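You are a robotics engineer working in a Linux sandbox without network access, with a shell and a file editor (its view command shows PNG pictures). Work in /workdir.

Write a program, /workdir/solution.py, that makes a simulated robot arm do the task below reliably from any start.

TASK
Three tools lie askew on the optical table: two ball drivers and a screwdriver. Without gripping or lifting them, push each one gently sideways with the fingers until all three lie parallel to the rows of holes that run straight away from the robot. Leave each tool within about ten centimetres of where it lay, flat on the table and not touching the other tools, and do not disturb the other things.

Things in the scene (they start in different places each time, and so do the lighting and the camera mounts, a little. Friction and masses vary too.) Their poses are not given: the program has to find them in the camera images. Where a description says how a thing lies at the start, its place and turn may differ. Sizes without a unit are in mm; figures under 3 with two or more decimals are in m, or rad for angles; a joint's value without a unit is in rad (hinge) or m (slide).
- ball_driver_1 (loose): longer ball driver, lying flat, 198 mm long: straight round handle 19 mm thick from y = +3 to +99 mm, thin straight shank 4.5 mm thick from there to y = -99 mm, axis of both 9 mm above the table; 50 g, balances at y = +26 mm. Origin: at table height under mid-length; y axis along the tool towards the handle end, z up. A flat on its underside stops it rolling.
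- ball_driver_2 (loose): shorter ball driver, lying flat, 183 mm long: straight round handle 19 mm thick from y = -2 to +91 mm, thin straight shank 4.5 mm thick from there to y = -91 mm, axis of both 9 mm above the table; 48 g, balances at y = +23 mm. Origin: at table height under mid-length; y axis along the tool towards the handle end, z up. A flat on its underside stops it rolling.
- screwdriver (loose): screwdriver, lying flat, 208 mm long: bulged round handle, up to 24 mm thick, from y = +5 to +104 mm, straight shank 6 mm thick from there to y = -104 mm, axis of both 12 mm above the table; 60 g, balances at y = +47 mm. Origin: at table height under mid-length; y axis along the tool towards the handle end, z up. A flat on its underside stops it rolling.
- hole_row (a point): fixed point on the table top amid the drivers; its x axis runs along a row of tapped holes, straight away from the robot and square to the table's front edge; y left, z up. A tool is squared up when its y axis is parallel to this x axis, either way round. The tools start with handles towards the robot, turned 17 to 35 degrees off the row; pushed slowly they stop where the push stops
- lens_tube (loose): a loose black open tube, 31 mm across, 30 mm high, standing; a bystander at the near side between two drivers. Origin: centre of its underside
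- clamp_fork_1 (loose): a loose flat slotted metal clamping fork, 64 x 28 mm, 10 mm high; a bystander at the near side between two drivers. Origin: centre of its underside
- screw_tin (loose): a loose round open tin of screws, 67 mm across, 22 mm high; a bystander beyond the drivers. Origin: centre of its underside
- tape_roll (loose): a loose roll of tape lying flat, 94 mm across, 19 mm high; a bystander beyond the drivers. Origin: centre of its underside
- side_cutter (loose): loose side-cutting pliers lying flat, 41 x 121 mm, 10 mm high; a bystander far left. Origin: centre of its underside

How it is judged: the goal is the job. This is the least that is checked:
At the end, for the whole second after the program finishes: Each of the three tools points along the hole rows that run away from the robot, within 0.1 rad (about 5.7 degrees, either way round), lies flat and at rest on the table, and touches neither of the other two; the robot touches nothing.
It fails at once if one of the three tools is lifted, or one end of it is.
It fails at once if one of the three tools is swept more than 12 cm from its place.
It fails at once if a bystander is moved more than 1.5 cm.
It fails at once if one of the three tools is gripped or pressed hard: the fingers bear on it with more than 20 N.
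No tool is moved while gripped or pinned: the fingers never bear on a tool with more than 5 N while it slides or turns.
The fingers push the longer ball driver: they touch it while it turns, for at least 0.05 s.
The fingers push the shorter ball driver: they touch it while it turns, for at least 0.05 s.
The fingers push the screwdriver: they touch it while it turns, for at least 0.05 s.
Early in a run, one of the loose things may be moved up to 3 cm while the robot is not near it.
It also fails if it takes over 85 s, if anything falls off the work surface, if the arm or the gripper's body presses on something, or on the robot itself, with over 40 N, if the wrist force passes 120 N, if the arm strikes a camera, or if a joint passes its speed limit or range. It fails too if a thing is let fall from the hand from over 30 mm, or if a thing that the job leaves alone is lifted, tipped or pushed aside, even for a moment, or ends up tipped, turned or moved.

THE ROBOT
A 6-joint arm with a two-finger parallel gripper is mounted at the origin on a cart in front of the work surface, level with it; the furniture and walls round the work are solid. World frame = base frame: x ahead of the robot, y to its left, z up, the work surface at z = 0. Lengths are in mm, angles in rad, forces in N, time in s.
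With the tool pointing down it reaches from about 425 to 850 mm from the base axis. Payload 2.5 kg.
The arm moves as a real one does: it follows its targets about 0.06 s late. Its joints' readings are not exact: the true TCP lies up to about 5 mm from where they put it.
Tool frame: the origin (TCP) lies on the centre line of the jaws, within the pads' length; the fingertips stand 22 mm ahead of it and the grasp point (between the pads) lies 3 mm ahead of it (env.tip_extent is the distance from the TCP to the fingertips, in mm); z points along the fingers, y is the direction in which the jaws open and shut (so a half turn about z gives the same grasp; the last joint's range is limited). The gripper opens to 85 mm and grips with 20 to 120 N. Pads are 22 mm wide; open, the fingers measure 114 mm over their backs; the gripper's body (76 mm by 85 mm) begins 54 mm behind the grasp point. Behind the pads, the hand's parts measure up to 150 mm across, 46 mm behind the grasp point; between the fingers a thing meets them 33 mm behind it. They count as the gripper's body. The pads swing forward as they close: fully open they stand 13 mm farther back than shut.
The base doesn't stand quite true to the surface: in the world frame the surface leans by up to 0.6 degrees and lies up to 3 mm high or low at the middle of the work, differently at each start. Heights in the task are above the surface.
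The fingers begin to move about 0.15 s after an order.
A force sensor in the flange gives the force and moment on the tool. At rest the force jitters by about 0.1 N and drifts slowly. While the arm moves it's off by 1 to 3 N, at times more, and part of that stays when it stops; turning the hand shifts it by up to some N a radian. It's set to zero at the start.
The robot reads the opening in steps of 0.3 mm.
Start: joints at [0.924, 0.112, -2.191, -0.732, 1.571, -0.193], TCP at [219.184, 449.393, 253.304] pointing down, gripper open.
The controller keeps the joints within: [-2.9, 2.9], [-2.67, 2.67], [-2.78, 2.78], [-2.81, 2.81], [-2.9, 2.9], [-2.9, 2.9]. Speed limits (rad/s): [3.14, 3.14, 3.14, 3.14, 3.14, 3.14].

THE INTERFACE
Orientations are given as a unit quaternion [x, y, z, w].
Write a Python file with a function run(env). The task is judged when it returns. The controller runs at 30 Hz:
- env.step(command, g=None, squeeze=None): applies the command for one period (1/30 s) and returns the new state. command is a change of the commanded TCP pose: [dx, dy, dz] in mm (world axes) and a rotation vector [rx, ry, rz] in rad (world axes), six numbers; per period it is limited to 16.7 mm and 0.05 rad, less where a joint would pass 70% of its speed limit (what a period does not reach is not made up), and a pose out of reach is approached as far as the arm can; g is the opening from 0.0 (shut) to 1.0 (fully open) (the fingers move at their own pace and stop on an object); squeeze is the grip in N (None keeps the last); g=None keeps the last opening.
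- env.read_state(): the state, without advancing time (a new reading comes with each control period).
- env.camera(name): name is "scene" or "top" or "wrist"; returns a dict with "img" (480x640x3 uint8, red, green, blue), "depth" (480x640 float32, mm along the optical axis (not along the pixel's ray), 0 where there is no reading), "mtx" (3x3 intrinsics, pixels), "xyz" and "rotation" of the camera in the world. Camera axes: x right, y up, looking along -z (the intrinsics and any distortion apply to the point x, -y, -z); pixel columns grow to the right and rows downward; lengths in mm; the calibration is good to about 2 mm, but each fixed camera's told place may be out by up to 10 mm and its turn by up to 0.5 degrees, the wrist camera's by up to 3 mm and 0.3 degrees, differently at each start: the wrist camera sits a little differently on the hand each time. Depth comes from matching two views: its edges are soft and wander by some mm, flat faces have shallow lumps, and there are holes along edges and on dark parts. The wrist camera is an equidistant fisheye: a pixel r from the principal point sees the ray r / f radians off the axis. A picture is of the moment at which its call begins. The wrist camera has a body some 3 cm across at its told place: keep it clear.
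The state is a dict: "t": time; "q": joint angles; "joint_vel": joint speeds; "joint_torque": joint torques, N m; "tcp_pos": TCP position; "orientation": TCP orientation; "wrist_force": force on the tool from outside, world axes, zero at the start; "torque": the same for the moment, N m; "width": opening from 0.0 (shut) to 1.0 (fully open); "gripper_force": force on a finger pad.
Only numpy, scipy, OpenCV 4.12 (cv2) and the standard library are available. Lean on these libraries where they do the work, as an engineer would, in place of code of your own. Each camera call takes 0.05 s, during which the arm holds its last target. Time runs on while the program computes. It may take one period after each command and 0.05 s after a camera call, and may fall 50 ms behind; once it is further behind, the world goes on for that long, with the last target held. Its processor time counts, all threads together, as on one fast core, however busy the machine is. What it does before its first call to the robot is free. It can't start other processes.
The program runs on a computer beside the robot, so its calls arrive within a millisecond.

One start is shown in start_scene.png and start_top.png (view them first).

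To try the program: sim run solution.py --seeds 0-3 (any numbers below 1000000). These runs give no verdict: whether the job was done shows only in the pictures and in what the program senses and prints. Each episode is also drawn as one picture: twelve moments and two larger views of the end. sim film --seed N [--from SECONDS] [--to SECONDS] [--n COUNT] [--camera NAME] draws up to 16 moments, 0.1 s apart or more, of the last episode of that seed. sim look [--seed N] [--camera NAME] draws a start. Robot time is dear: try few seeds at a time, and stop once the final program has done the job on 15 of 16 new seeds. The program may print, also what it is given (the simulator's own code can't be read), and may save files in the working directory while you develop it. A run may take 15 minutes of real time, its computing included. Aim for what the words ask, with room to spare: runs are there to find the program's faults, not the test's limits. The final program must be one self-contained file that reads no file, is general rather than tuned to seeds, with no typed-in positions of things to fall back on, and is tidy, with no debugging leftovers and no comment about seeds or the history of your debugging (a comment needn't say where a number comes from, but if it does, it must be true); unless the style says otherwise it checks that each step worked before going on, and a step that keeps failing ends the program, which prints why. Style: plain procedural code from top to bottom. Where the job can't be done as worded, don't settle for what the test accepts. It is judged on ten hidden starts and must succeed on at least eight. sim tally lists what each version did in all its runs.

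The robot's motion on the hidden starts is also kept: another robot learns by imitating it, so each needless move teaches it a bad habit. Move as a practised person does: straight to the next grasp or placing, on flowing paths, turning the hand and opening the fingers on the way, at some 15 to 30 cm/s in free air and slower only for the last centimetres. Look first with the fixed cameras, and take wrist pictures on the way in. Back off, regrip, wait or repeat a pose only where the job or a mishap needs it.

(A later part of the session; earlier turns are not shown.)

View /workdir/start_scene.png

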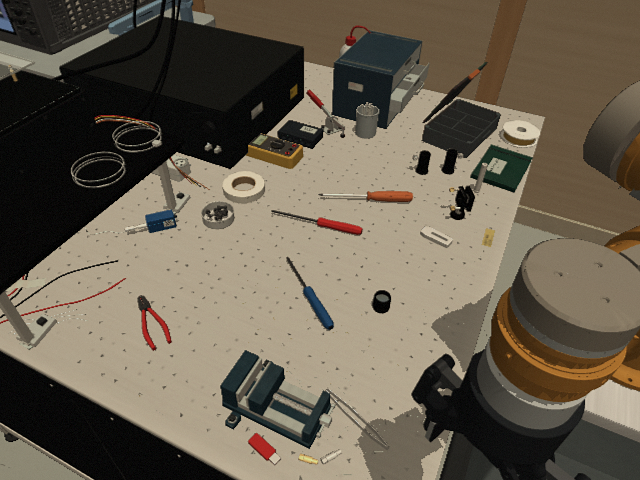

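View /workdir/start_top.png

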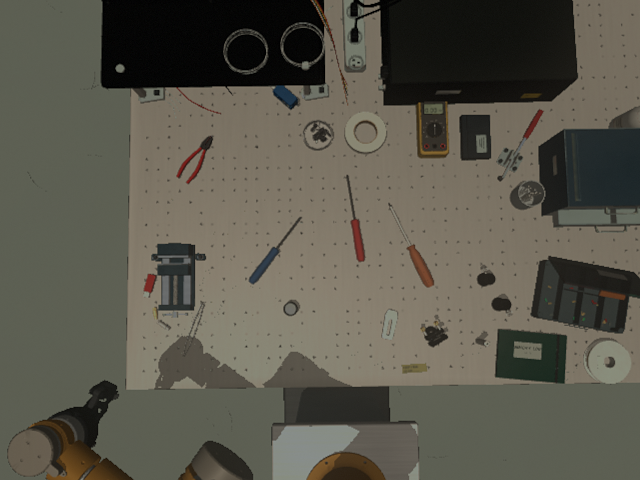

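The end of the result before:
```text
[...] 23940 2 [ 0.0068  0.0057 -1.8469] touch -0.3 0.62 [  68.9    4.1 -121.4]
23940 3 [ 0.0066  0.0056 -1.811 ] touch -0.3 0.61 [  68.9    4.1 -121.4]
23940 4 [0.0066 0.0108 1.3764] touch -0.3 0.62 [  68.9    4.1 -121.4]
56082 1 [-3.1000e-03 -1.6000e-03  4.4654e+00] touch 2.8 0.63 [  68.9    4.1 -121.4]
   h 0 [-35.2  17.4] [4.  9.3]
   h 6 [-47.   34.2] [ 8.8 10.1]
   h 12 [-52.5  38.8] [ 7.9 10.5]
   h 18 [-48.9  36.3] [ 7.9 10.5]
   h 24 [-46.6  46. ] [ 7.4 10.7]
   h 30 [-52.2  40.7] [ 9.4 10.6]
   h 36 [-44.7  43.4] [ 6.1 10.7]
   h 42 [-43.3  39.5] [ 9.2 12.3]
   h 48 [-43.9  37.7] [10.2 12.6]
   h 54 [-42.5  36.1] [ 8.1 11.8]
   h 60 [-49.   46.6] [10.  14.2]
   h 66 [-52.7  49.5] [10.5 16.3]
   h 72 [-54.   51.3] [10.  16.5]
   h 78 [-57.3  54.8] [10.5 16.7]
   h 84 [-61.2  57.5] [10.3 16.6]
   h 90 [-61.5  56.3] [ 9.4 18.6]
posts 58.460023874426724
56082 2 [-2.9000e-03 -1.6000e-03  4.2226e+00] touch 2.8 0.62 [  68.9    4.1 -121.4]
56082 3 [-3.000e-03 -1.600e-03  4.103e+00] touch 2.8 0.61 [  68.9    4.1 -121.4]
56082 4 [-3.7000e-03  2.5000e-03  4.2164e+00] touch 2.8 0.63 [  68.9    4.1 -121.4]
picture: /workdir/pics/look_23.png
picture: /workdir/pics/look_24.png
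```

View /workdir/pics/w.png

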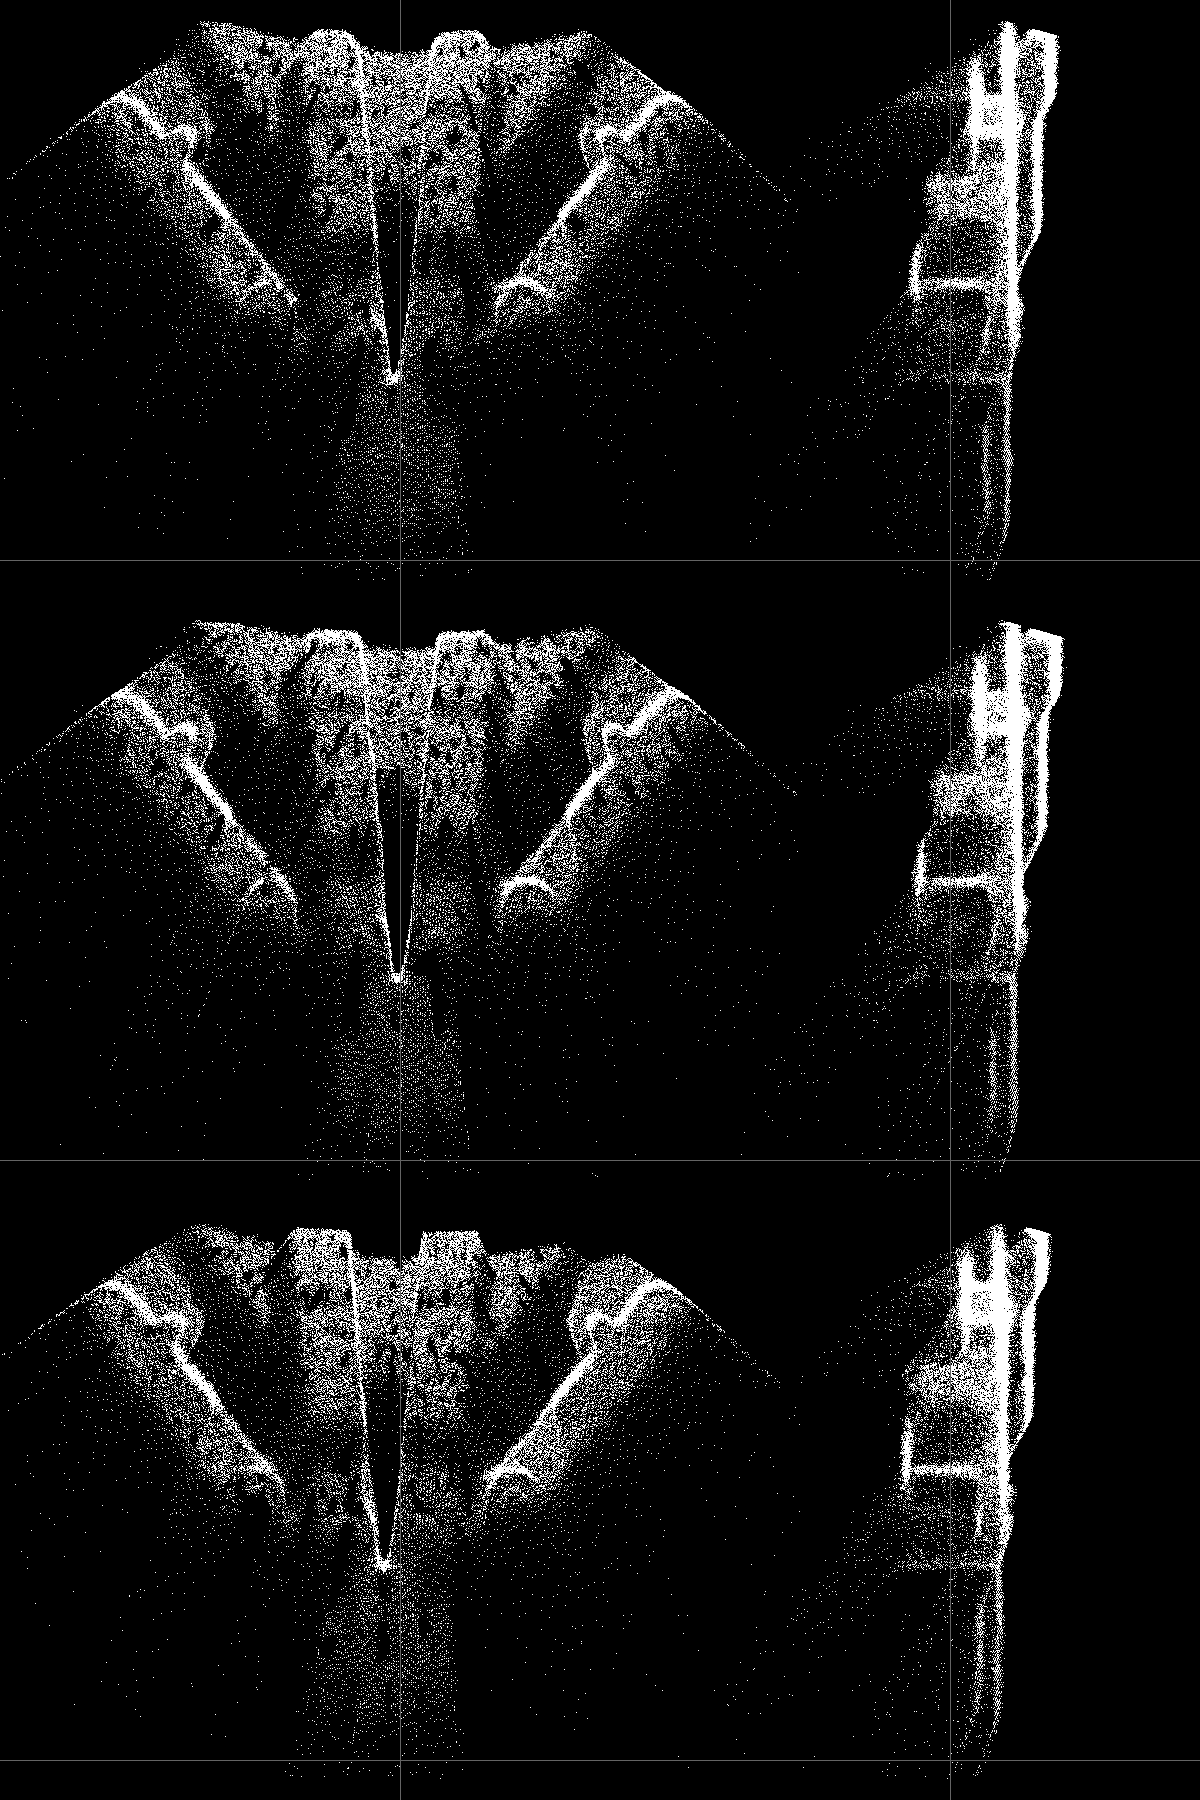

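```bash
cd /workdir; python3 -c "
import cv2,numpy as np
o=[cv2.imread(f'pics/look_{i}.png') for i in range(1,25)];print(o[0].shape)
o=[cv2.resize(i,(640,480))[110:370,150:530] for i in o]
cv2.imwrite('pics/w.png',np.vstack([np.hstack(o[i:i+4]) for i in range(0,24,4)]))
cv2.imwrite('pics/w2.png',np.vstack([np.hstack([cv2.imread(f'pics/d{k}{n}.png') for k in(55848,23940,56082)]) for n in('top','scene')]))
"
```

View /workdir/pics/w.png

View /workdir/pics/w2.png

```text
(480, 640, 3)
```

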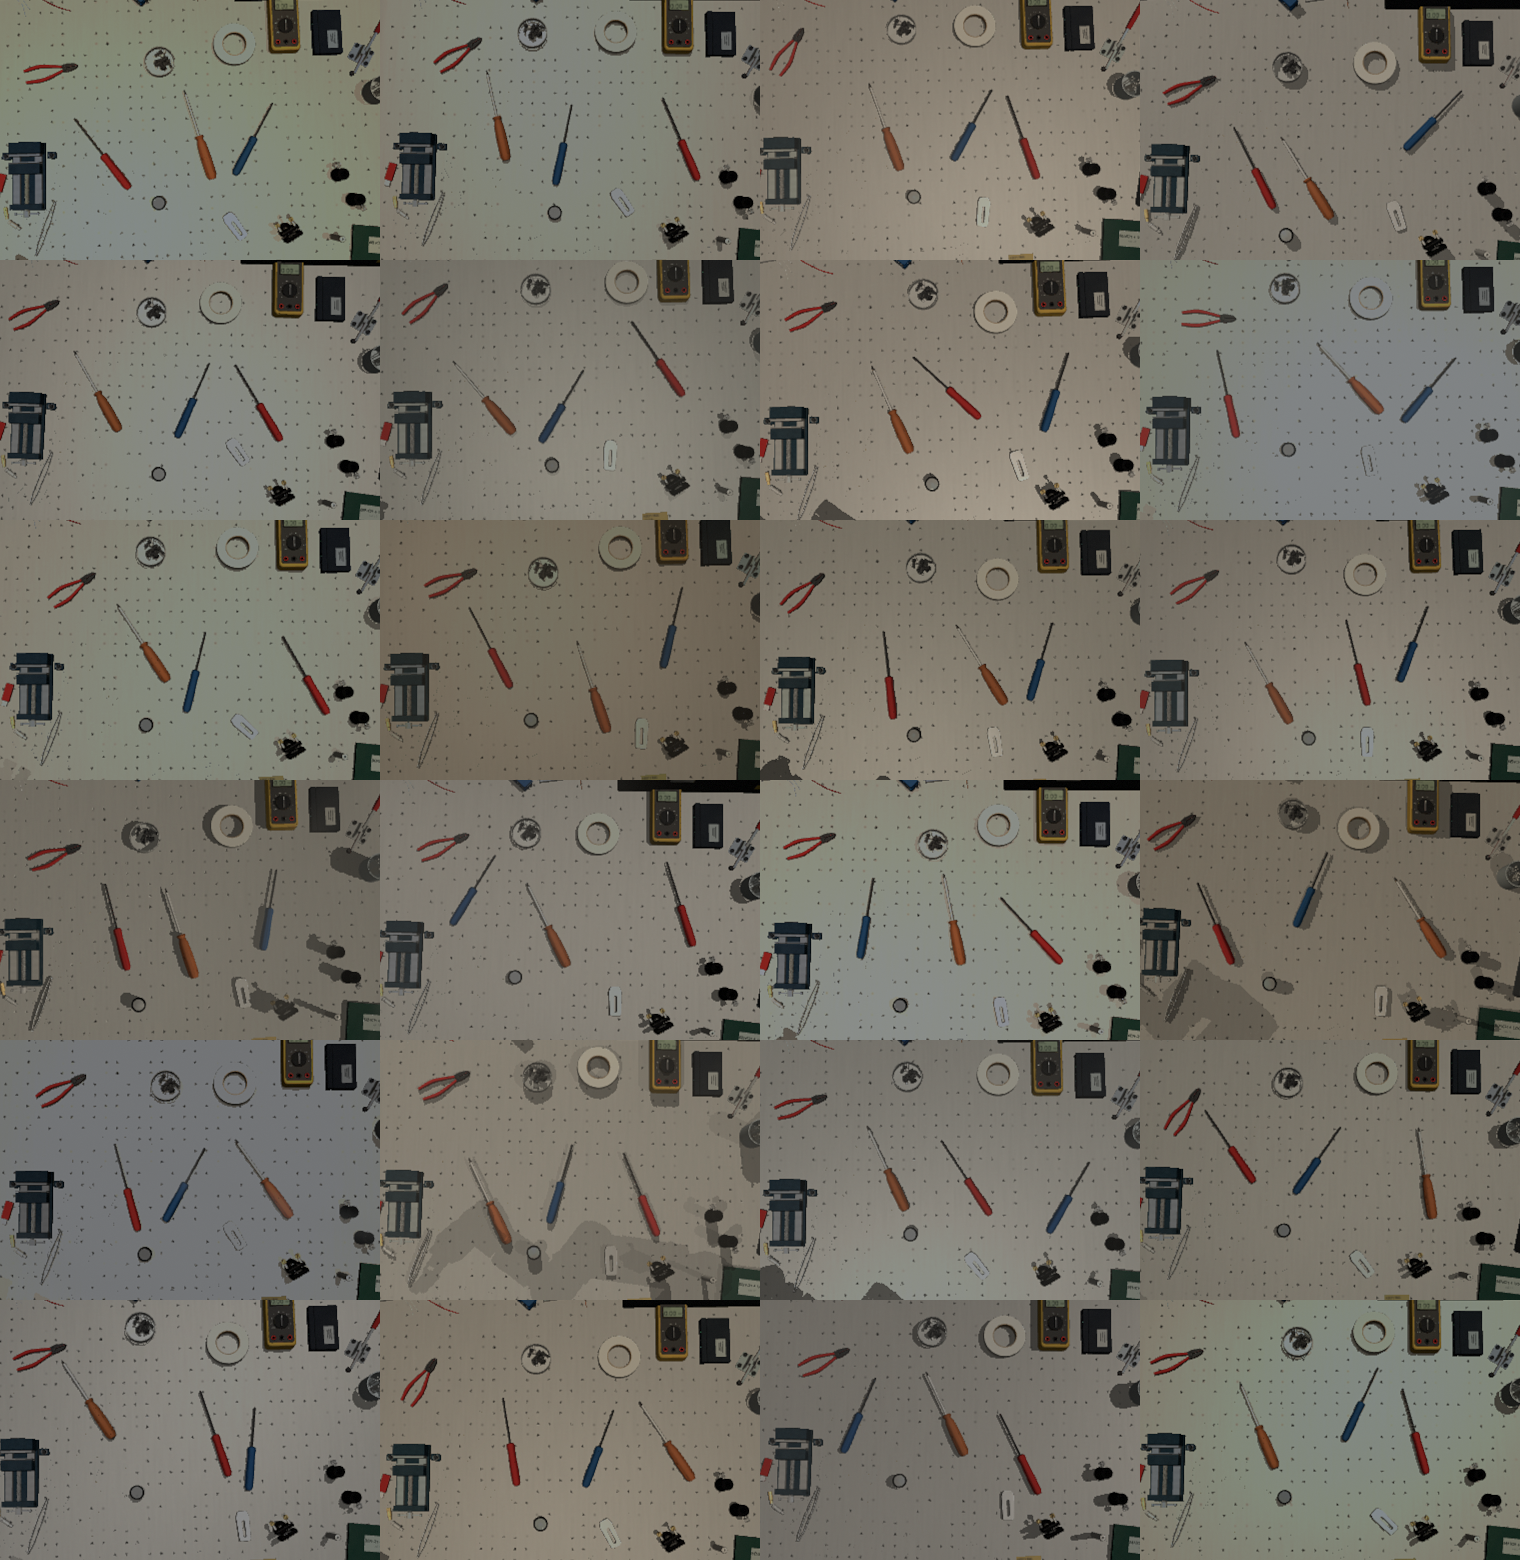

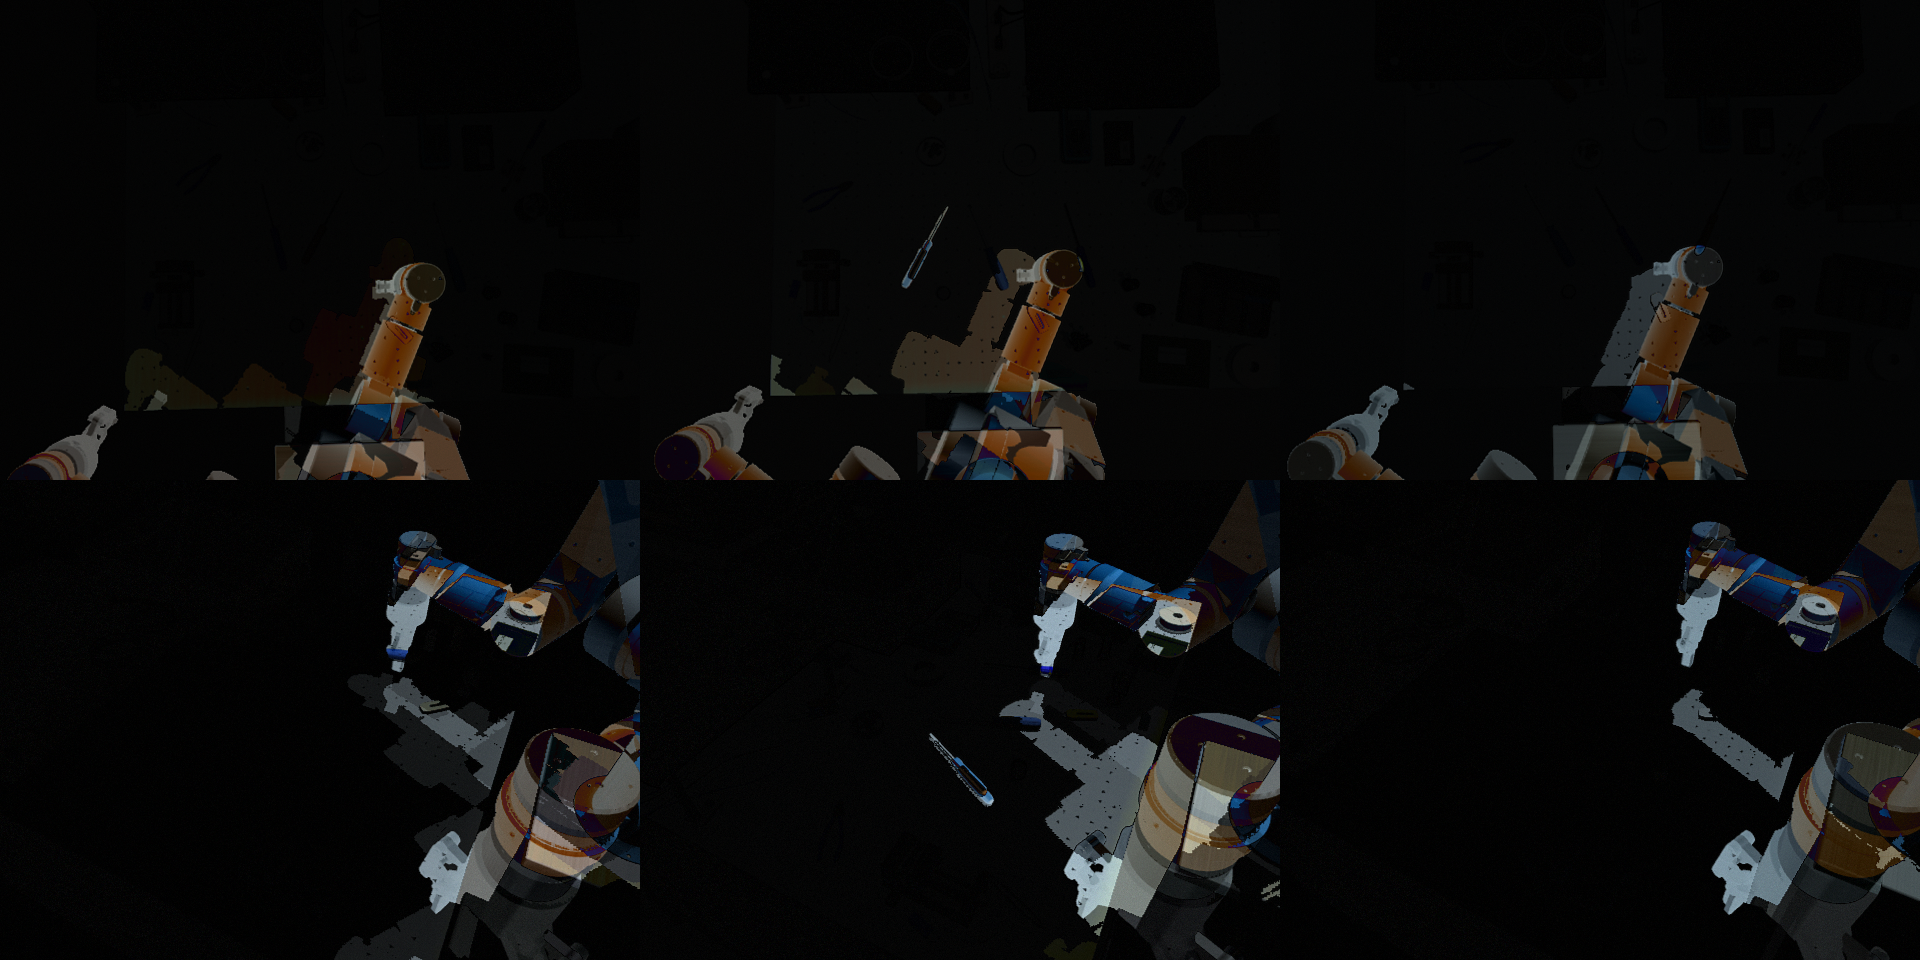

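```bash
cd /workdir; cat > solution.py <<'E'
"""Square three drivers up with the hole rows (world x) by pushing them with the shut fingers.

The fixed cameras find the tools. Each one is then seen again by the wrist camera on the way
in, and swung round by one sideways push that the wrist camera steers to its end.
Lengths are in mm and angles in rad. A tool's pose is (x, y, angle): the place of its neck,
where handle and shank meet, and the heading of its shank.
"""
from collections import deque

import cv2
import numpy as np
from scipy.spatial.transform import Rotation

# Handle hue (OpenCV scale), handle length and radius, shank length.
TOOLS = {
    "longer ball driver": dict(hue=(-12, 4), handle=96, radius=9.5, shank=102),
    "shorter ball driver": dict(hue=(-88, -55), handle=93, radius=9.5, shank=89),
    "screwdriver": dict(hue=(5, 18), handle=99, radius=12.0, shank=109),
}
SHANK_RADIUS = 3.0

START_TARGET = np.array([219.184, 449.393, 253.304])  # the TCP as commanded at the start
RATE = 30
BLEND = np.hanning(12)[1:-1] / np.hanning(12).sum()  # rounds off corners and changes of speed
TRAVEL_SPEED, DESCENT_SPEED, LANDING_SPEED, PUSH_SPEED, FINISH_SPEED = 270, 130, 70, 45, 20
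TURN_SPEED = 1.2
LOOK_HEIGHT, CLEAR_HEIGHT, PUSH_HEIGHT = 80, 45, 4.5  # of the fingertips above the table
STANDOFF = 8  # gap between the fingers and the tool as they come down
ROOM = 12  # clearance wanted round the hand and the swinging tool
BUMP_FORCE = 7
AIM, SQUARE = np.radians(1.2), np.radians(3.5)  # a push ends within AIM; beyond SQUARE it is redone

# Half sizes of the shut hand along its x and y axes, by height above the fingertips.
HAND_HEIGHT = [0, 14, 18, 34, 44, 56, 70, 76]
HAND_HALF_X = [11, 11, 11, 12, 14, 19, 20, 40]
HAND_HALF_Y = [7.5, 8, 14, 20, 38, 46, 60, 66]
# Wrist image rows that are clear of the shut hand, by column.
CLEAR_COLUMN = [0, 170, 240, 250, 370, 380, 450, 640]
CLEAR_ROW = [370, 302, 302, 256, 256, 302, 302, 370]


# Geometry

def axes(angle):
    """Rows: the unit vector with this heading, and the one to its left."""
    c, s = np.cos(angle), np.sin(angle)
    return np.array([[c, s], [-s, c]])


def gap_to_tool(name, pose, points):
    """Horizontal distance from each point to the tool's surface."""
    tool = TOOLS[name]
    along, across = axes(pose[2]) @ (points[:, :2] - pose[:2]).T
    handle = np.hypot(along - np.clip(along, tool["radius"] - tool["handle"], 0), across)
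    shank = np.hypot(along - np.clip(along, 0, tool["shank"] - SHANK_RADIUS), across)
    return np.minimum(handle - tool["radius"], shank - SHANK_RADIUS)


def tool_outline(name, pose):
    """Points along both sides of the tool, at the height of its top."""
    tool = TOOLS[name]
    along = np.linspace(-tool["handle"], tool["shank"], 40)
    radius = np.where(along < 0, tool["radius"], SHANK_RADIUS)
    sides = np.r_[np.c_[along, radius], np.c_[along, -radius]]
    return np.c_[pose[:2] + sides @ axes(pose[2]), np.tile(radius + tool["radius"], 2)]


# Seeing

def pixel_rays(picture, fisheye):
    """Ray of every second pixel in camera axes, scaled to unit depth."""
    mtx = picture["mtx"]
    rows, columns = np.mgrid[0:480:2, 0:640:2].astype(np.float32)
    x, y = (columns - mtx[0, 2]) / mtx[0, 0], (rows - mtx[1, 2]) / mtx[1, 1]
    radius = np.hypot(x, y) + 1e-9
    stretch = np.tan(radius) / radius if fisheye else 1
    return np.dstack([x * stretch, -y * stretch, -np.ones_like(x)])


def take_view(env, camera):
    """A picture with its point cloud, the table's plane and colour, and the hue of each point."""
    tcp = env.read_state()["tcp_pos"]
    view = dict(env.camera(camera), wrist=camera == "wrist", tcp=tcp)
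    view["turn"] = Rotation.from_quat(view["rotation"]).as_matrix()
    depth, colours = view["depth"][::2, ::2], view["img"][::2, ::2]
    view["rays"] = cv2.transform(pixel_rays(view, view["wrist"]), view["turn"])
    cloud = view["cloud"] = view["xyz"] + view["rays"] * depth[..., None]
    view["valid"] = depth > 0

    low = (view["valid"] & (np.abs(cloud[..., 2]) < 25))[::4, ::4]
    points = cloud[::4, ::4][low]
    if len(points) < 200:
        raise RuntimeError(f"the {camera} camera does not see the table")
    terms = np.c_[points[:, :2], np.ones(len(points))]
    miss = np.abs(points[:, 2] - np.median(points[:, 2]))
    for _ in range(3):
        flat = miss <= 2.5 * np.median(miss)
        view["plane"] = np.linalg.lstsq(terms[flat], points[flat, 2], rcond=None)[0]
        miss = np.abs(points[:, 2] - terms @ view["plane"])
    view["height"] = cloud[..., 2] - table_z(view, cloud)

    view["balance"] = 128 / np.median(colours[::4, ::4][low], axis=0)
    hsv = cv2.cvtColor(cv2.transform(colours, np.diag(view["balance"])), cv2.COLOR_RGB2HSV)
    view["hue"] = (hsv[..., 0].astype(np.int16) + 90) % 180 - 90
    view["vivid"] = (hsv[..., 1] > 60) & (hsv[..., 2] > 30)
    return view


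def table_z(view, points):
    return points[..., 0] * view["plane"][0] + points[..., 1] * view["plane"][1] + view["plane"][2]


def project(view, places, height):
    """Pixel column and row of places at a height above the table, and whether they are in sight."""
    points = np.concatenate([places, (table_z(view, places) + height)[..., None]], axis=-1)
    x, y, z = np.moveaxis((points - view["xyz"]) @ view["turn"] * [1, -1, -1], -1, 0)
    radius = np.hypot(x, y) + 1e-9
    scale = np.arctan2(radius, z) / radius if view["wrist"] else 1 / z
    column = view["mtx"][0, 0] * x * scale + view["mtx"][0, 2]
    row = view["mtx"][1, 1] * y * scale + view["mtx"][1, 2]
    last_row = np.interp(column, CLEAR_COLUMN, CLEAR_ROW) if view["wrist"] else 479
    return column, row, (column >= 0) & (column <= 639) & (row >= 0) & (row <= last_row)


def fit_handle(view, tool, centre, angle):
    """Tool pose from the mid-line of a roughly located handle; None if its shape is wrong."""
    step = 0.5
    along, across = np.arange(-70.0, 70.0), np.arange(-26, 26, step)
    grid = np.dstack(np.meshgrid(along, across, indexing="ij"))
    column, row, in_sight = project(view, centre + grid @ axes(angle), tool["radius"])
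    strip = cv2.remap(view["img"], column.astype(np.float32), row.astype(np.float32),
                      cv2.INTER_LINEAR) * view["balance"]
    tint = (strip[..., 0] - strip[..., 2]) / (strip[..., 0] + strip[..., 2] + 40)
    core = np.median(tint[np.abs(along) < 15][:, np.abs(across) < 4])
    _, labels = cv2.connectedComponents((tint * np.sign(core) > 0.4 * abs(core)).astype(np.uint8))
    label = labels[len(along) // 2, len(across) // 2]
    if label == 0 or abs(core) < 0.1:
        return None
    mask = labels == label
    width = mask.sum(axis=1) * step
    body = np.flatnonzero(width > tool["radius"])
    whole = [i for i in body[6:-8] if in_sight[i, np.convolve(mask[i], np.ones(5), "same") > 0].all()]
    if len(whole) < (25 if view["wrist"] else 65) or len(body) > tool["handle"] + 20:
        return None
    if not 1.4 < np.median(width[whole]) / tool["radius"] < 3.8:
        return None
    middle = mask[whole] @ across * step / width[whole]
    line = cv2.fitLine(np.c_[along[whole], middle].astype(np.float32), cv2.DIST_HUBER, 0, 0.01, 1e-3)
    dx, dy, x, y = line.ravel()
    front = along[body[-1]]
    neck = centre + np.array([front, y + (front - x) * dy / dx]) @ axes(angle)
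    if not project(view, neck + 6 * axes(angle)[:1], tool["radius"])[2].all():
        return None
    return np.r_[neck, angle + np.arctan(dy / dx)]


def find_tool(view, name, last_pose=None):
    """Pose of the tool, found by its coloured handle; None if this view does not show it."""
    tool = TOOLS[name]
    mask = view["vivid"] & (view["hue"] >= tool["hue"][0]) & (view["hue"] <= tool["hue"][1])
    mask &= ~view["valid"] | (np.abs(view["height"] - 10) < 25)
    count, labels, stats, _ = cv2.connectedComponentsWithStats(mask.astype(np.uint8))
    for label in sorted(range(1, count), key=lambda i: -stats[i, cv2.CC_STAT_AREA]):
        if stats[label, cv2.CC_STAT_AREA] < 30:
            break
        rays = view["rays"][labels == label]
        normal = np.r_[-view["plane"][:2], 1]
        reach = (view["plane"][2] + tool["radius"] - view["xyz"] @ normal) / (rays @ normal)
        places = view["xyz"][:2] + rays[:, :2] * reach[:, None]
        dx, dy, *centre = cv2.fitLine(places.astype(np.float32), cv2.DIST_L2, 0, 0.01, 0.01).ravel()
        if last_pose is None:
            plausible = 380 < np.hypot(*centre) < 750
        else:
            plausible = np.linalg.norm(centre - last_pose[:2]) < 110
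        if plausible and abs(dx) > 0.3:
            pose = fit_handle(view, tool, np.array(centre, float), np.arctan(dy / dx))
            if pose is not None:
                return pose
    return None


def update_tools(scene, view):
    """Take over the poses of the tools that this view shows, and return their names."""
    found = {name: find_tool(view, name, scene["poses"].get(name)) for name in TOOLS}
    found = {name: pose for name, pose in found.items() if pose is not None}
    scene["poses"].update(found)
    return set(found)


def update_obstacles(scene, view):
    """Renew the points (x, y, height) of everything but the tools, where this view shows them."""
    raised = view["valid"] & (view["height"] > (5 if view["wrist"] else 13))
    raised = cv2.morphologyEx(raised.astype(np.uint8), cv2.MORPH_OPEN, np.ones((3, 3), np.uint8)) > 0
    raised &= view["height"] < 150
    points = np.c_[view["cloud"][raised][:, :2], view["height"][raised]]
    points = points[np.unique(np.round(points / 3) @ [1e8, 1e4, 1], return_index=True)[1]]
    points = points[project(view, points[:, :2], points[:, 2])[2]]
    for name, pose in scene["poses"].items():
        points = points[(gap_to_tool(name, pose, points) > 14) | (points[:, 2] > 35)]
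    old = scene["obstacles"]
    scene["obstacles"] = np.r_[points, old[~project(view, old[:, :2], old[:, 2])[2]]]


# Planning a push

def finger_place(push, pose, angle, gap=0.0):
    """Where the fingers stand, a gap from the tool, once it has swung from its pose to this angle."""
    half_size = np.abs(axes(push["yaw"]) @ axes(angle)[1]) @ [HAND_HALF_X[0], HAND_HALF_Y[0]]
    pivot = pose[:2] + push["pivot"] * axes(pose[2])[0]
    lever = [push["station"] - push["pivot"], -push["side"] * (push["radius"] + half_size + gap)]
    return pivot + lever @ axes(angle)


def possible_pushes(name, pose):
    """Pushes on the handle and on the shank, each with a cost for being less handy.

    Station and pivot lie along the tool, counted from the neck towards the tip. Side is +1
    for a push to the left. The yaws keep the handle in sight of the wrist camera.
    """
    tool, side = TOOLS[name], np.copysign(1, pose[2])
    pushes = [dict(station=inset - tool["handle"], pivot=0, radius=tool["radius"], side=side,
                   yaw=side * np.radians(yaw), cost=(inset - 22) / 8 + abs(yaw) / 20)
              for inset in (22, 30, 38) for yaw in (0, 30, 60, 90)]
    pushes += [dict(station=station, pivot=-40, radius=SHANK_RADIUS, side=-side,
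                    yaw=-side * np.pi / 2, cost=7 + abs(station - 50) / 20)
               for station in (35, 50)]
    return pushes


def hand_clearance(place, yaw, points):
    """Smallest horizontal distance from the lowered hand to the points."""
    x, y = np.abs(axes(yaw) @ (points[:, :2] - place).T)
    x = x - np.interp(points[:, 2], HAND_HEIGHT, HAND_HALF_X)
    y = y - np.interp(points[:, 2], HAND_HEIGHT, HAND_HALF_Y)
    return np.hypot(np.maximum(x, 0), np.maximum(y, 0)).min(initial=ROOM)


def swing_clearance(name, pose, pivot, points):
    """Smallest horizontal distance from the tool to the points while it swings square."""
    centre = pose[:2] + pivot * axes(pose[2])[0]
    return min(gap_to_tool(name, np.r_[centre - pivot * axes(angle)[0], angle], points).min(initial=ROOM)
               for angle in np.linspace(pose[2], 0, 9)[1:])


def plan_push(scene, name):
    """The handiest push that leaves room round the hand and the tool."""
    pose = scene["poses"][name]
    others = [tool_outline(other, at) for other, at in scene["poses"].items() if other != name]
    points = np.vstack([scene["obstacles"], *others])
    points = points[np.linalg.norm(points[:, :2] - pose[:2], axis=1) < 180]
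    pushes = possible_pushes(name, pose)
    swing = {pivot: swing_clearance(name, pose, pivot, points) for pivot in {p["pivot"] for p in pushes}}
    for push in pushes:
        push["start"] = finger_place(push, pose, pose[2], STANDOFF)
        path = [push["start"], finger_place(push, pose, pose[2] / 2), finger_place(push, pose, 0)]
        push["room"] = min(swing[push["pivot"]], *(hand_clearance(at, push["yaw"], points) for at in path))
        push["cost"] += (ROOM - push["room"]) ** 2 / 5
    return min(pushes, key=lambda push: push["cost"])


# Moving

def advance(env, arm, setpoint):
    """One control period towards the blend of the latest setpoints (x, y, fingertip z, yaw)."""
    arm["setpoints"].append(setpoint)
    target = BLEND @ np.array(arm["setpoints"])
    change, arm["target"] = target - arm["target"], target
    return env.step([*change[:3], 0, 0, change[3]], g=0.0, squeeze=20)


def glide(env, arm, place, z, yaw, speed, free_force=None):
    """Head for a pose and return while still under way, so that moves run into one another.

    Given the wrist force in free air, it gives up and returns False if the hand bumps something.
    """
    start, goal = arm["setpoints"][-1], np.r_[place, z, yaw]
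    duration = max(np.linalg.norm((goal - start)[:3]) / speed, abs(yaw - start[3]) / TURN_SPEED)
    for setpoint in np.linspace(start, goal, max(round(duration * RATE), 1) + 1)[1:]:
        state = advance(env, arm, setpoint)
        if free_force is not None and np.linalg.norm(state["wrist_force"] - free_force) > BUMP_FORCE:
            here = np.r_[state["tcp_pos"] - [0, 0, env.tip_extent - 2], arm["target"][3]]
            arm["setpoints"].extend([here] * len(BLEND))
            return False
    return True


def arrive(env, arm):
    """Run out the move that is under way."""
    for _ in BLEND:
        advance(env, arm, arm["setpoints"][-1])


# The job

def approach(env, arm, scene, name, push):
    """Fly to the tool and return the wrist view on the way down; None if it does not show the tool."""
    glide(env, arm, push["start"], LOOK_HEIGHT, push["yaw"], TRAVEL_SPEED)
    glide(env, arm, push["start"], CLEAR_HEIGHT + 12, push["yaw"], 0.75 * DESCENT_SPEED)
    view = take_view(env, "wrist")
    if name not in update_tools(scene, view):
        return None
    update_obstacles(scene, view)
    return view


def swing_square(env, arm, scene, name, push, view):
    """Come down beside the tool and push it square. Returns what went wrong, or None."""
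    pose, yaw, table = scene["poses"][name], push["yaw"], table_z(view, push["start"])
    sense, low = np.copysign(1, pose[2]), table + PUSH_HEIGHT
    free_force = env.read_state()["wrist_force"]
    path = [(push["start"], table + CLEAR_HEIGHT, DESCENT_SPEED),
            (push["start"], table + 25, DESCENT_SPEED), (push["start"], low, LANDING_SPEED)]
    rough_end = sense * min(abs(pose[2]), np.radians(5))
    path += [(finger_place(push, pose, angle), low, PUSH_SPEED)
             for angle in np.linspace(pose[2], rough_end, 2 + int(abs(pose[2]) / 0.25))]
    for place, z, speed in path:
        if not glide(env, arm, place, z, yaw, speed, free_force):
            return "the fingers bumped into something"

    for stage in range(7):
        stopped = stage >= 2
        if stopped:
            arrive(env, arm)
        view = take_view(env, "wrist")
        pose = find_tool(view, name, pose)
        if pose is None:
            return "it went out of sight during the push"
        scene["poses"][name] = pose
        if stopped and sense * pose[2] < AIM:
            return None if abs(pose[2]) < SQUARE else "it swung too far"
        aim = sense * AIM if stage == 0 else 0
        place = view["tcp"][:2] + finger_place(push, pose, aim) - finger_place(push, pose, pose[2])
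        x, y = arm["setpoints"][-1][:2]
        if push["side"] * (place[1] - y) > 0:
            if not glide(env, arm, [x, place[1]], low, yaw, FINISH_SPEED, free_force):
                return "the fingers bumped into something"
    return "it does not turn when pushed"


def lift_off(env, arm, push):
    """Ease the fingers off the tool and raise them clear of it."""
    x, y, z, yaw = arm["setpoints"][-1]
    place = [x, y - 6 * push["side"]]
    glide(env, arm, place, z + 2, yaw, PUSH_SPEED)
    glide(env, arm, place, CLEAR_HEIGHT + 12, yaw, 1.4 * DESCENT_SPEED)


def square_tool(env, arm, scene, name, push):
    """One try at a tool. Returns what went wrong, or None."""
    view = approach(env, arm, scene, name, push)
    if view is None:
        survey(env, scene, ("scene", "top"))
        return "the wrist camera did not find it"
    push = plan_push(scene, name)
    if push["room"] <= 0:
        return "there is no room to push it without touching something else"
    trouble = swing_square(env, arm, scene, name, push, view)
    lift_off(env, arm, push)
    return trouble


def survey(env, scene, cameras):
    """Locate each tool with the first of the cameras that shows it. Returns the tools not seen."""
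    missing = set(TOOLS)
    for camera in cameras:
        if missing:
            view = take_view(env, camera)
            for name in sorted(missing):
                pose = find_tool(view, name, scene["poses"].get(name))
                if pose is not None:
                    scene["poses"][name] = pose
                    missing.remove(name)
    return missing


def square_all(env, arm):
    scene = dict(poses={}, obstacles=np.empty((0, 3)))
    overview = take_view(env, "top")
    if update_tools(scene, overview) != set(TOOLS):
        survey(env, scene, ("top", "scene"))
    for name in set(TOOLS) - set(scene["poses"]):
        raise RuntimeError(f"the fixed cameras do not show the {name}")
    update_obstacles(scene, overview)

    tries, askew = dict.fromkeys(TOOLS, 0), list(TOOLS)
    while askew:
        pushes = {name: plan_push(scene, name) for name in askew}
        name = min(askew, key=lambda name: pushes[name]["cost"]
                   + np.linalg.norm(pushes[name]["start"] - arm["target"][:2]) / 15)
        tries[name] += 1
        if tries[name] > 3:
            raise RuntimeError(f"the {name} is not square after three tries")
        trouble = square_tool(env, arm, scene, name, pushes[name])
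        if trouble:
            print(f"{name}: {trouble}")
        else:
            askew.remove(name)
        if not askew:
            arrive(env, arm)
            for name in survey(env, scene, ("wrist", "scene", "top")):
                print(f"{name}: hidden in the last look, last seen at the end of its push")
            askew = [name for name, pose in scene["poses"].items() if abs(pose[2]) > SQUARE]
    for name, pose in scene["poses"].items():
        print(f"{name}: {np.degrees(pose[2]):+.1f} degrees off the rows")


def run(env):
    cv2.setNumThreads(1)
    heading = Rotation.from_quat(env.read_state()["orientation"]).apply([1, 0, 0])
    start = np.r_[START_TARGET - [0, 0, env.tip_extent], np.arctan2(heading[1], heading[0])]
    arm = dict(target=start, setpoints=deque([start] * len(BLEND), maxlen=len(BLEND)))
    try:
        square_all(env, arm)
    except RuntimeError as reason:
        arrive(env, arm)
        print(f"Stopped: {reason}")
E
cat > off.py <<'E'
import numpy as np,pickle,glob,time,cv2
from solution import *
cv2.setNumThreads(1);np.set_printoptions(precision=1,suppress=True,linewidth=200)
class E:
    def __init__(s,d):s.d=d
    def read_state(s):return s.d['s']
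    def camera(s,n):return s.d[n]
f=lambda p:None if p is None else p*[1,1,57.3]
for g in sorted(glob.glob('data/c*')):
    e=E(pickle.load(open(g,'rb')));print(g)
    for c in('scene','top2','top'):
        t=time.time();v=take_view(e,c);t1=time.time();sc=dict(poses={},obstacles=np.empty((0,3)));update_tools(sc,v);t2=time.time()
        print(' ',c,*[f(sc['poses'].get(n)) for n in TOOLS],round(t1-t,3),round(t2-t1,3))
    update_obstacles(sc,v);t3=time.time()
    print('  ',[(p['station'],round(float(p['yaw']),1),round(float(p['room']))) for p in[plan_push(sc,n) for n in sc['poses']]],round(t3-t2,3),round(time.time()-t3,3))
for g in sorted(glob.glob('data/p*')):
    print(g)
    for d in pickle.load(open(g,'rb'))[1][1:]:
        for c in('wrist','scene'):
            v=take_view(E(d),c);print(' ',c,*[f(find_tool(v,n)) for n in TOOLS],end='')
        print()
E
python3 off.py
```

```text
data/c23940.pkl
  scene [ 552.4 -203.9   16.3] [552.9 141.  -27.8] [551.4  -1.7  21.9] 0.012 0.01
  top2 [ 542.2 -205.9   15.8] [543.6 139.6 -28.6] [544.2  -3.5  21.2] 0.008 0.009
  top [ 542.3 -206.    15.7] [501.2 363.4   0.3] [544.3  -3.5  21.2] 0.005 0.008
   [(-74, 0.0, 12), (-71, 0.0, -9), (-77, 0.0, 12)] 0.005 0.008
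data/c32366.pkl
  scene [468.2 165.4  27.8] [476.3 369.2  -6.5] [ 491.1 -154.6   22.9] 0.007 0.01
  top2 [478.6 159.6  28. ] [600.1 -50.5 -43.8] [ 501.7 -161.3   22.2] 0.006 0.009
  top [479.1 159.8  27.9] [600.4 -50.9 -43.9] [ 501.2 -161.6   22.1] 0.007 0.009
   [(-74, 0.0, 12), (-71, -0.0, 12), (-77, 0.0, 12)] 0.002 0.007
data/c36026.pkl
  scene [535.7  19.6  37.1] [518.2 367.6   1.3] [506.6 212.4  38.6] 0.006 0.011
  top2 [530.9   8.7  37.2] [ 523.  -168.   -31.5] [503.9 201.6  38.2] 0.005 0.007
  top [530.9   8.6  37.1] [ 522.9 -168.1  -31.6] [503.9 201.6  38.2] 0.005 0.007
   [(-74, 0.0, 12), (-71, -0.0, 12), (-77, 0.0, 12)] 0.002 0.008
data/c39051.pkl
  scene [ 560.2 -143.6   28.6] [530.8  59.8 -18.8] [577.4 156.5  17.2] 0.006 0.011
  top2 [ 573.8 -151.    28.5] [539.4  54.8 -18.4] [587.  151.2  18. ] 0.006 0.01
  top [ 573.8 -151.1   28.4] [539.4  54.8 -18.4] [587.1 151.3  18. ] 0.006 0.009
   [(-74, 0.0, 12), (50, 1.6, 12), (-77, 0.0, 10)] 0.003 0.007
data/c39461.pkl
  scene [ 612.5 -156.6   37.8] [557.4 129.3 -29.5] [539.1 -23.   35.8] 0.005 0.009
  top2 [ 603.4 -168.2   37.7] [546.6 121.1 -29.6] [532.1 -33.6  34.8] 0.005 0.009
  top [ 603.5 -168.3   37.6] [547.2 120.8 -29.5] [532.1 -33.6  34.9] 0.004 0.008
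   [(-74, 0.0, 12), (-71, -0.0, 12), (-77, 0.0, 12)] 0.003 0.008
data/c50404.pkl
  scene [ 527.3 -134.4   15.3] [551.3  17.8 -24.5] [585.1 146.4  21.6] 0.006 0.01
  top2 [ 539.7 -131.    15.1] [508.1 344.  -17.3] [596.7 150.2  21.7] 0.006 0.007
  top [ 539.7 -131.    15.1] [507.7 343.5 -18.1] [596.7 150.2  21.8] 0.006 0.007
   [(-74, 0.0, 12), (-71, -0.0, -9), (-77, 0.0, 12)] 0.002 0.008
data/c55848.pkl
  scene [612.5 152.7  14. ] [618.4  39.5 -29.4] [ 558.2 -230.4   15.7] 0.005 0.012
  top2 [606.9 154.7  12.9] [608.9  44.1 -30. ] [ 549.6 -226.7   14.6] 0.006 0.008
  top [607.  154.6  12.8] [608.9  44.2 -30. ] [ 549.2 -227.1   14.4] 0.005 0.007
   [(-58, 1.0, 12), (-71, -0.0, 12), (-77, 0.0, 12)] 0.003 0.007
data/c56082.pkl
  scene [579.3   7.6  29. ] [485.5 363.6  -1.7] [582.6 159.8  29.3] 0.005 0.008
  top2 [565.5  18.6  29.2] [491.4 347.9 -20.8] [570.5 171.4  29. ] 0.005 0.007
  top [565.5  18.6  29.2] [ 590.  -191.   -25.6] [570.5 171.4  28.9] 0.005 0.008
   [(-74, 0.0, 12), (-71, -0.0, 12), (-77, 0.0, 12)] 0.003 0.007
data/p23940.pkl
  wrist [ 550.5 -210.2   15.5] None [554.2  -4.1  20.6]  scene None [484.4 363.7  -7.6] [551.6  -2.1  21.5]
  wrist [ 550.  -210.3   15.6] None [554.1  -3.9  20.6]  scene None [484.  362.9  -8.8] [551.9  -1.7  21.7]
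  wrist [ 549.6 -210.6   15.6] None [553.9  -3.4  20.7]  scene None [483.8 362.5  -7. ] [551.4  -1.7  21.7]
  wrist None [569.1 125.8 -28.6] None  scene [ 551.8 -203.8   16.6] [547.2 400.2   6.2] [558.4   3.9  29.6]
  wrist None [568.4 124.2 -29. ] None  scene [ 552.6 -203.8   16.4] [547.6 399.8   6. ] None
data/p55848.pkl
  wrist None [622.   40.3 -30.5] [ 561.7 -230.    15.1]  scene [612.7 152.7  13.7] [476.6 366.2  -3.6] None
  wrist None [621.9  40.6 -30.2] [ 561.5 -230.2   15. ]  scene [603.1 168.6  14. ] [617.9  39.7 -29.5] None
  wrist None None [ 561.8 -230.1   15.2]  scene [603.1 168.8  14. ] [476.7 364.1  -3.6] None
  wrist [607.4 169.6  13.2] None None  scene None [538.4 399.8   6. ] [ 557.7 -229.    15.5]
  wrist [609.6 169.3  13.1] None None  scene None [476.  364.2  -1.7] [ 558.8 -229.3   15.8]
data/p56082.pkl
  wrist [578.    9.   28.7] [ 600.2 -203.9  -26.2] None  scene [579.3   7.5  29. ] [485.7 363.7  -1.9] [582.7 159.8  29.2]
  wrist [569.   -9.4  28.5] [ 600.7 -204.2  -26.2] None  scene [569.9 -10.9  29.4] [485.6 363.6  -2.1] [582.6 159.8  29.2]
  wrist [569.4  -8.7  28.7] [ 601.2 -204.5  -26.3] None  scene [570.4 -10.7  29.3] [485.1 364.5  -0.1] [582.5 159.9  29.4]
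  wrist None [489.5 357.1 -10.2] [576.9 162.2  29.4]  scene None [485.  363.8  -1.6] None
  wrist None None [583.2 163.7  28.6]  scene None [485.1 363.7  -1.8] None
```

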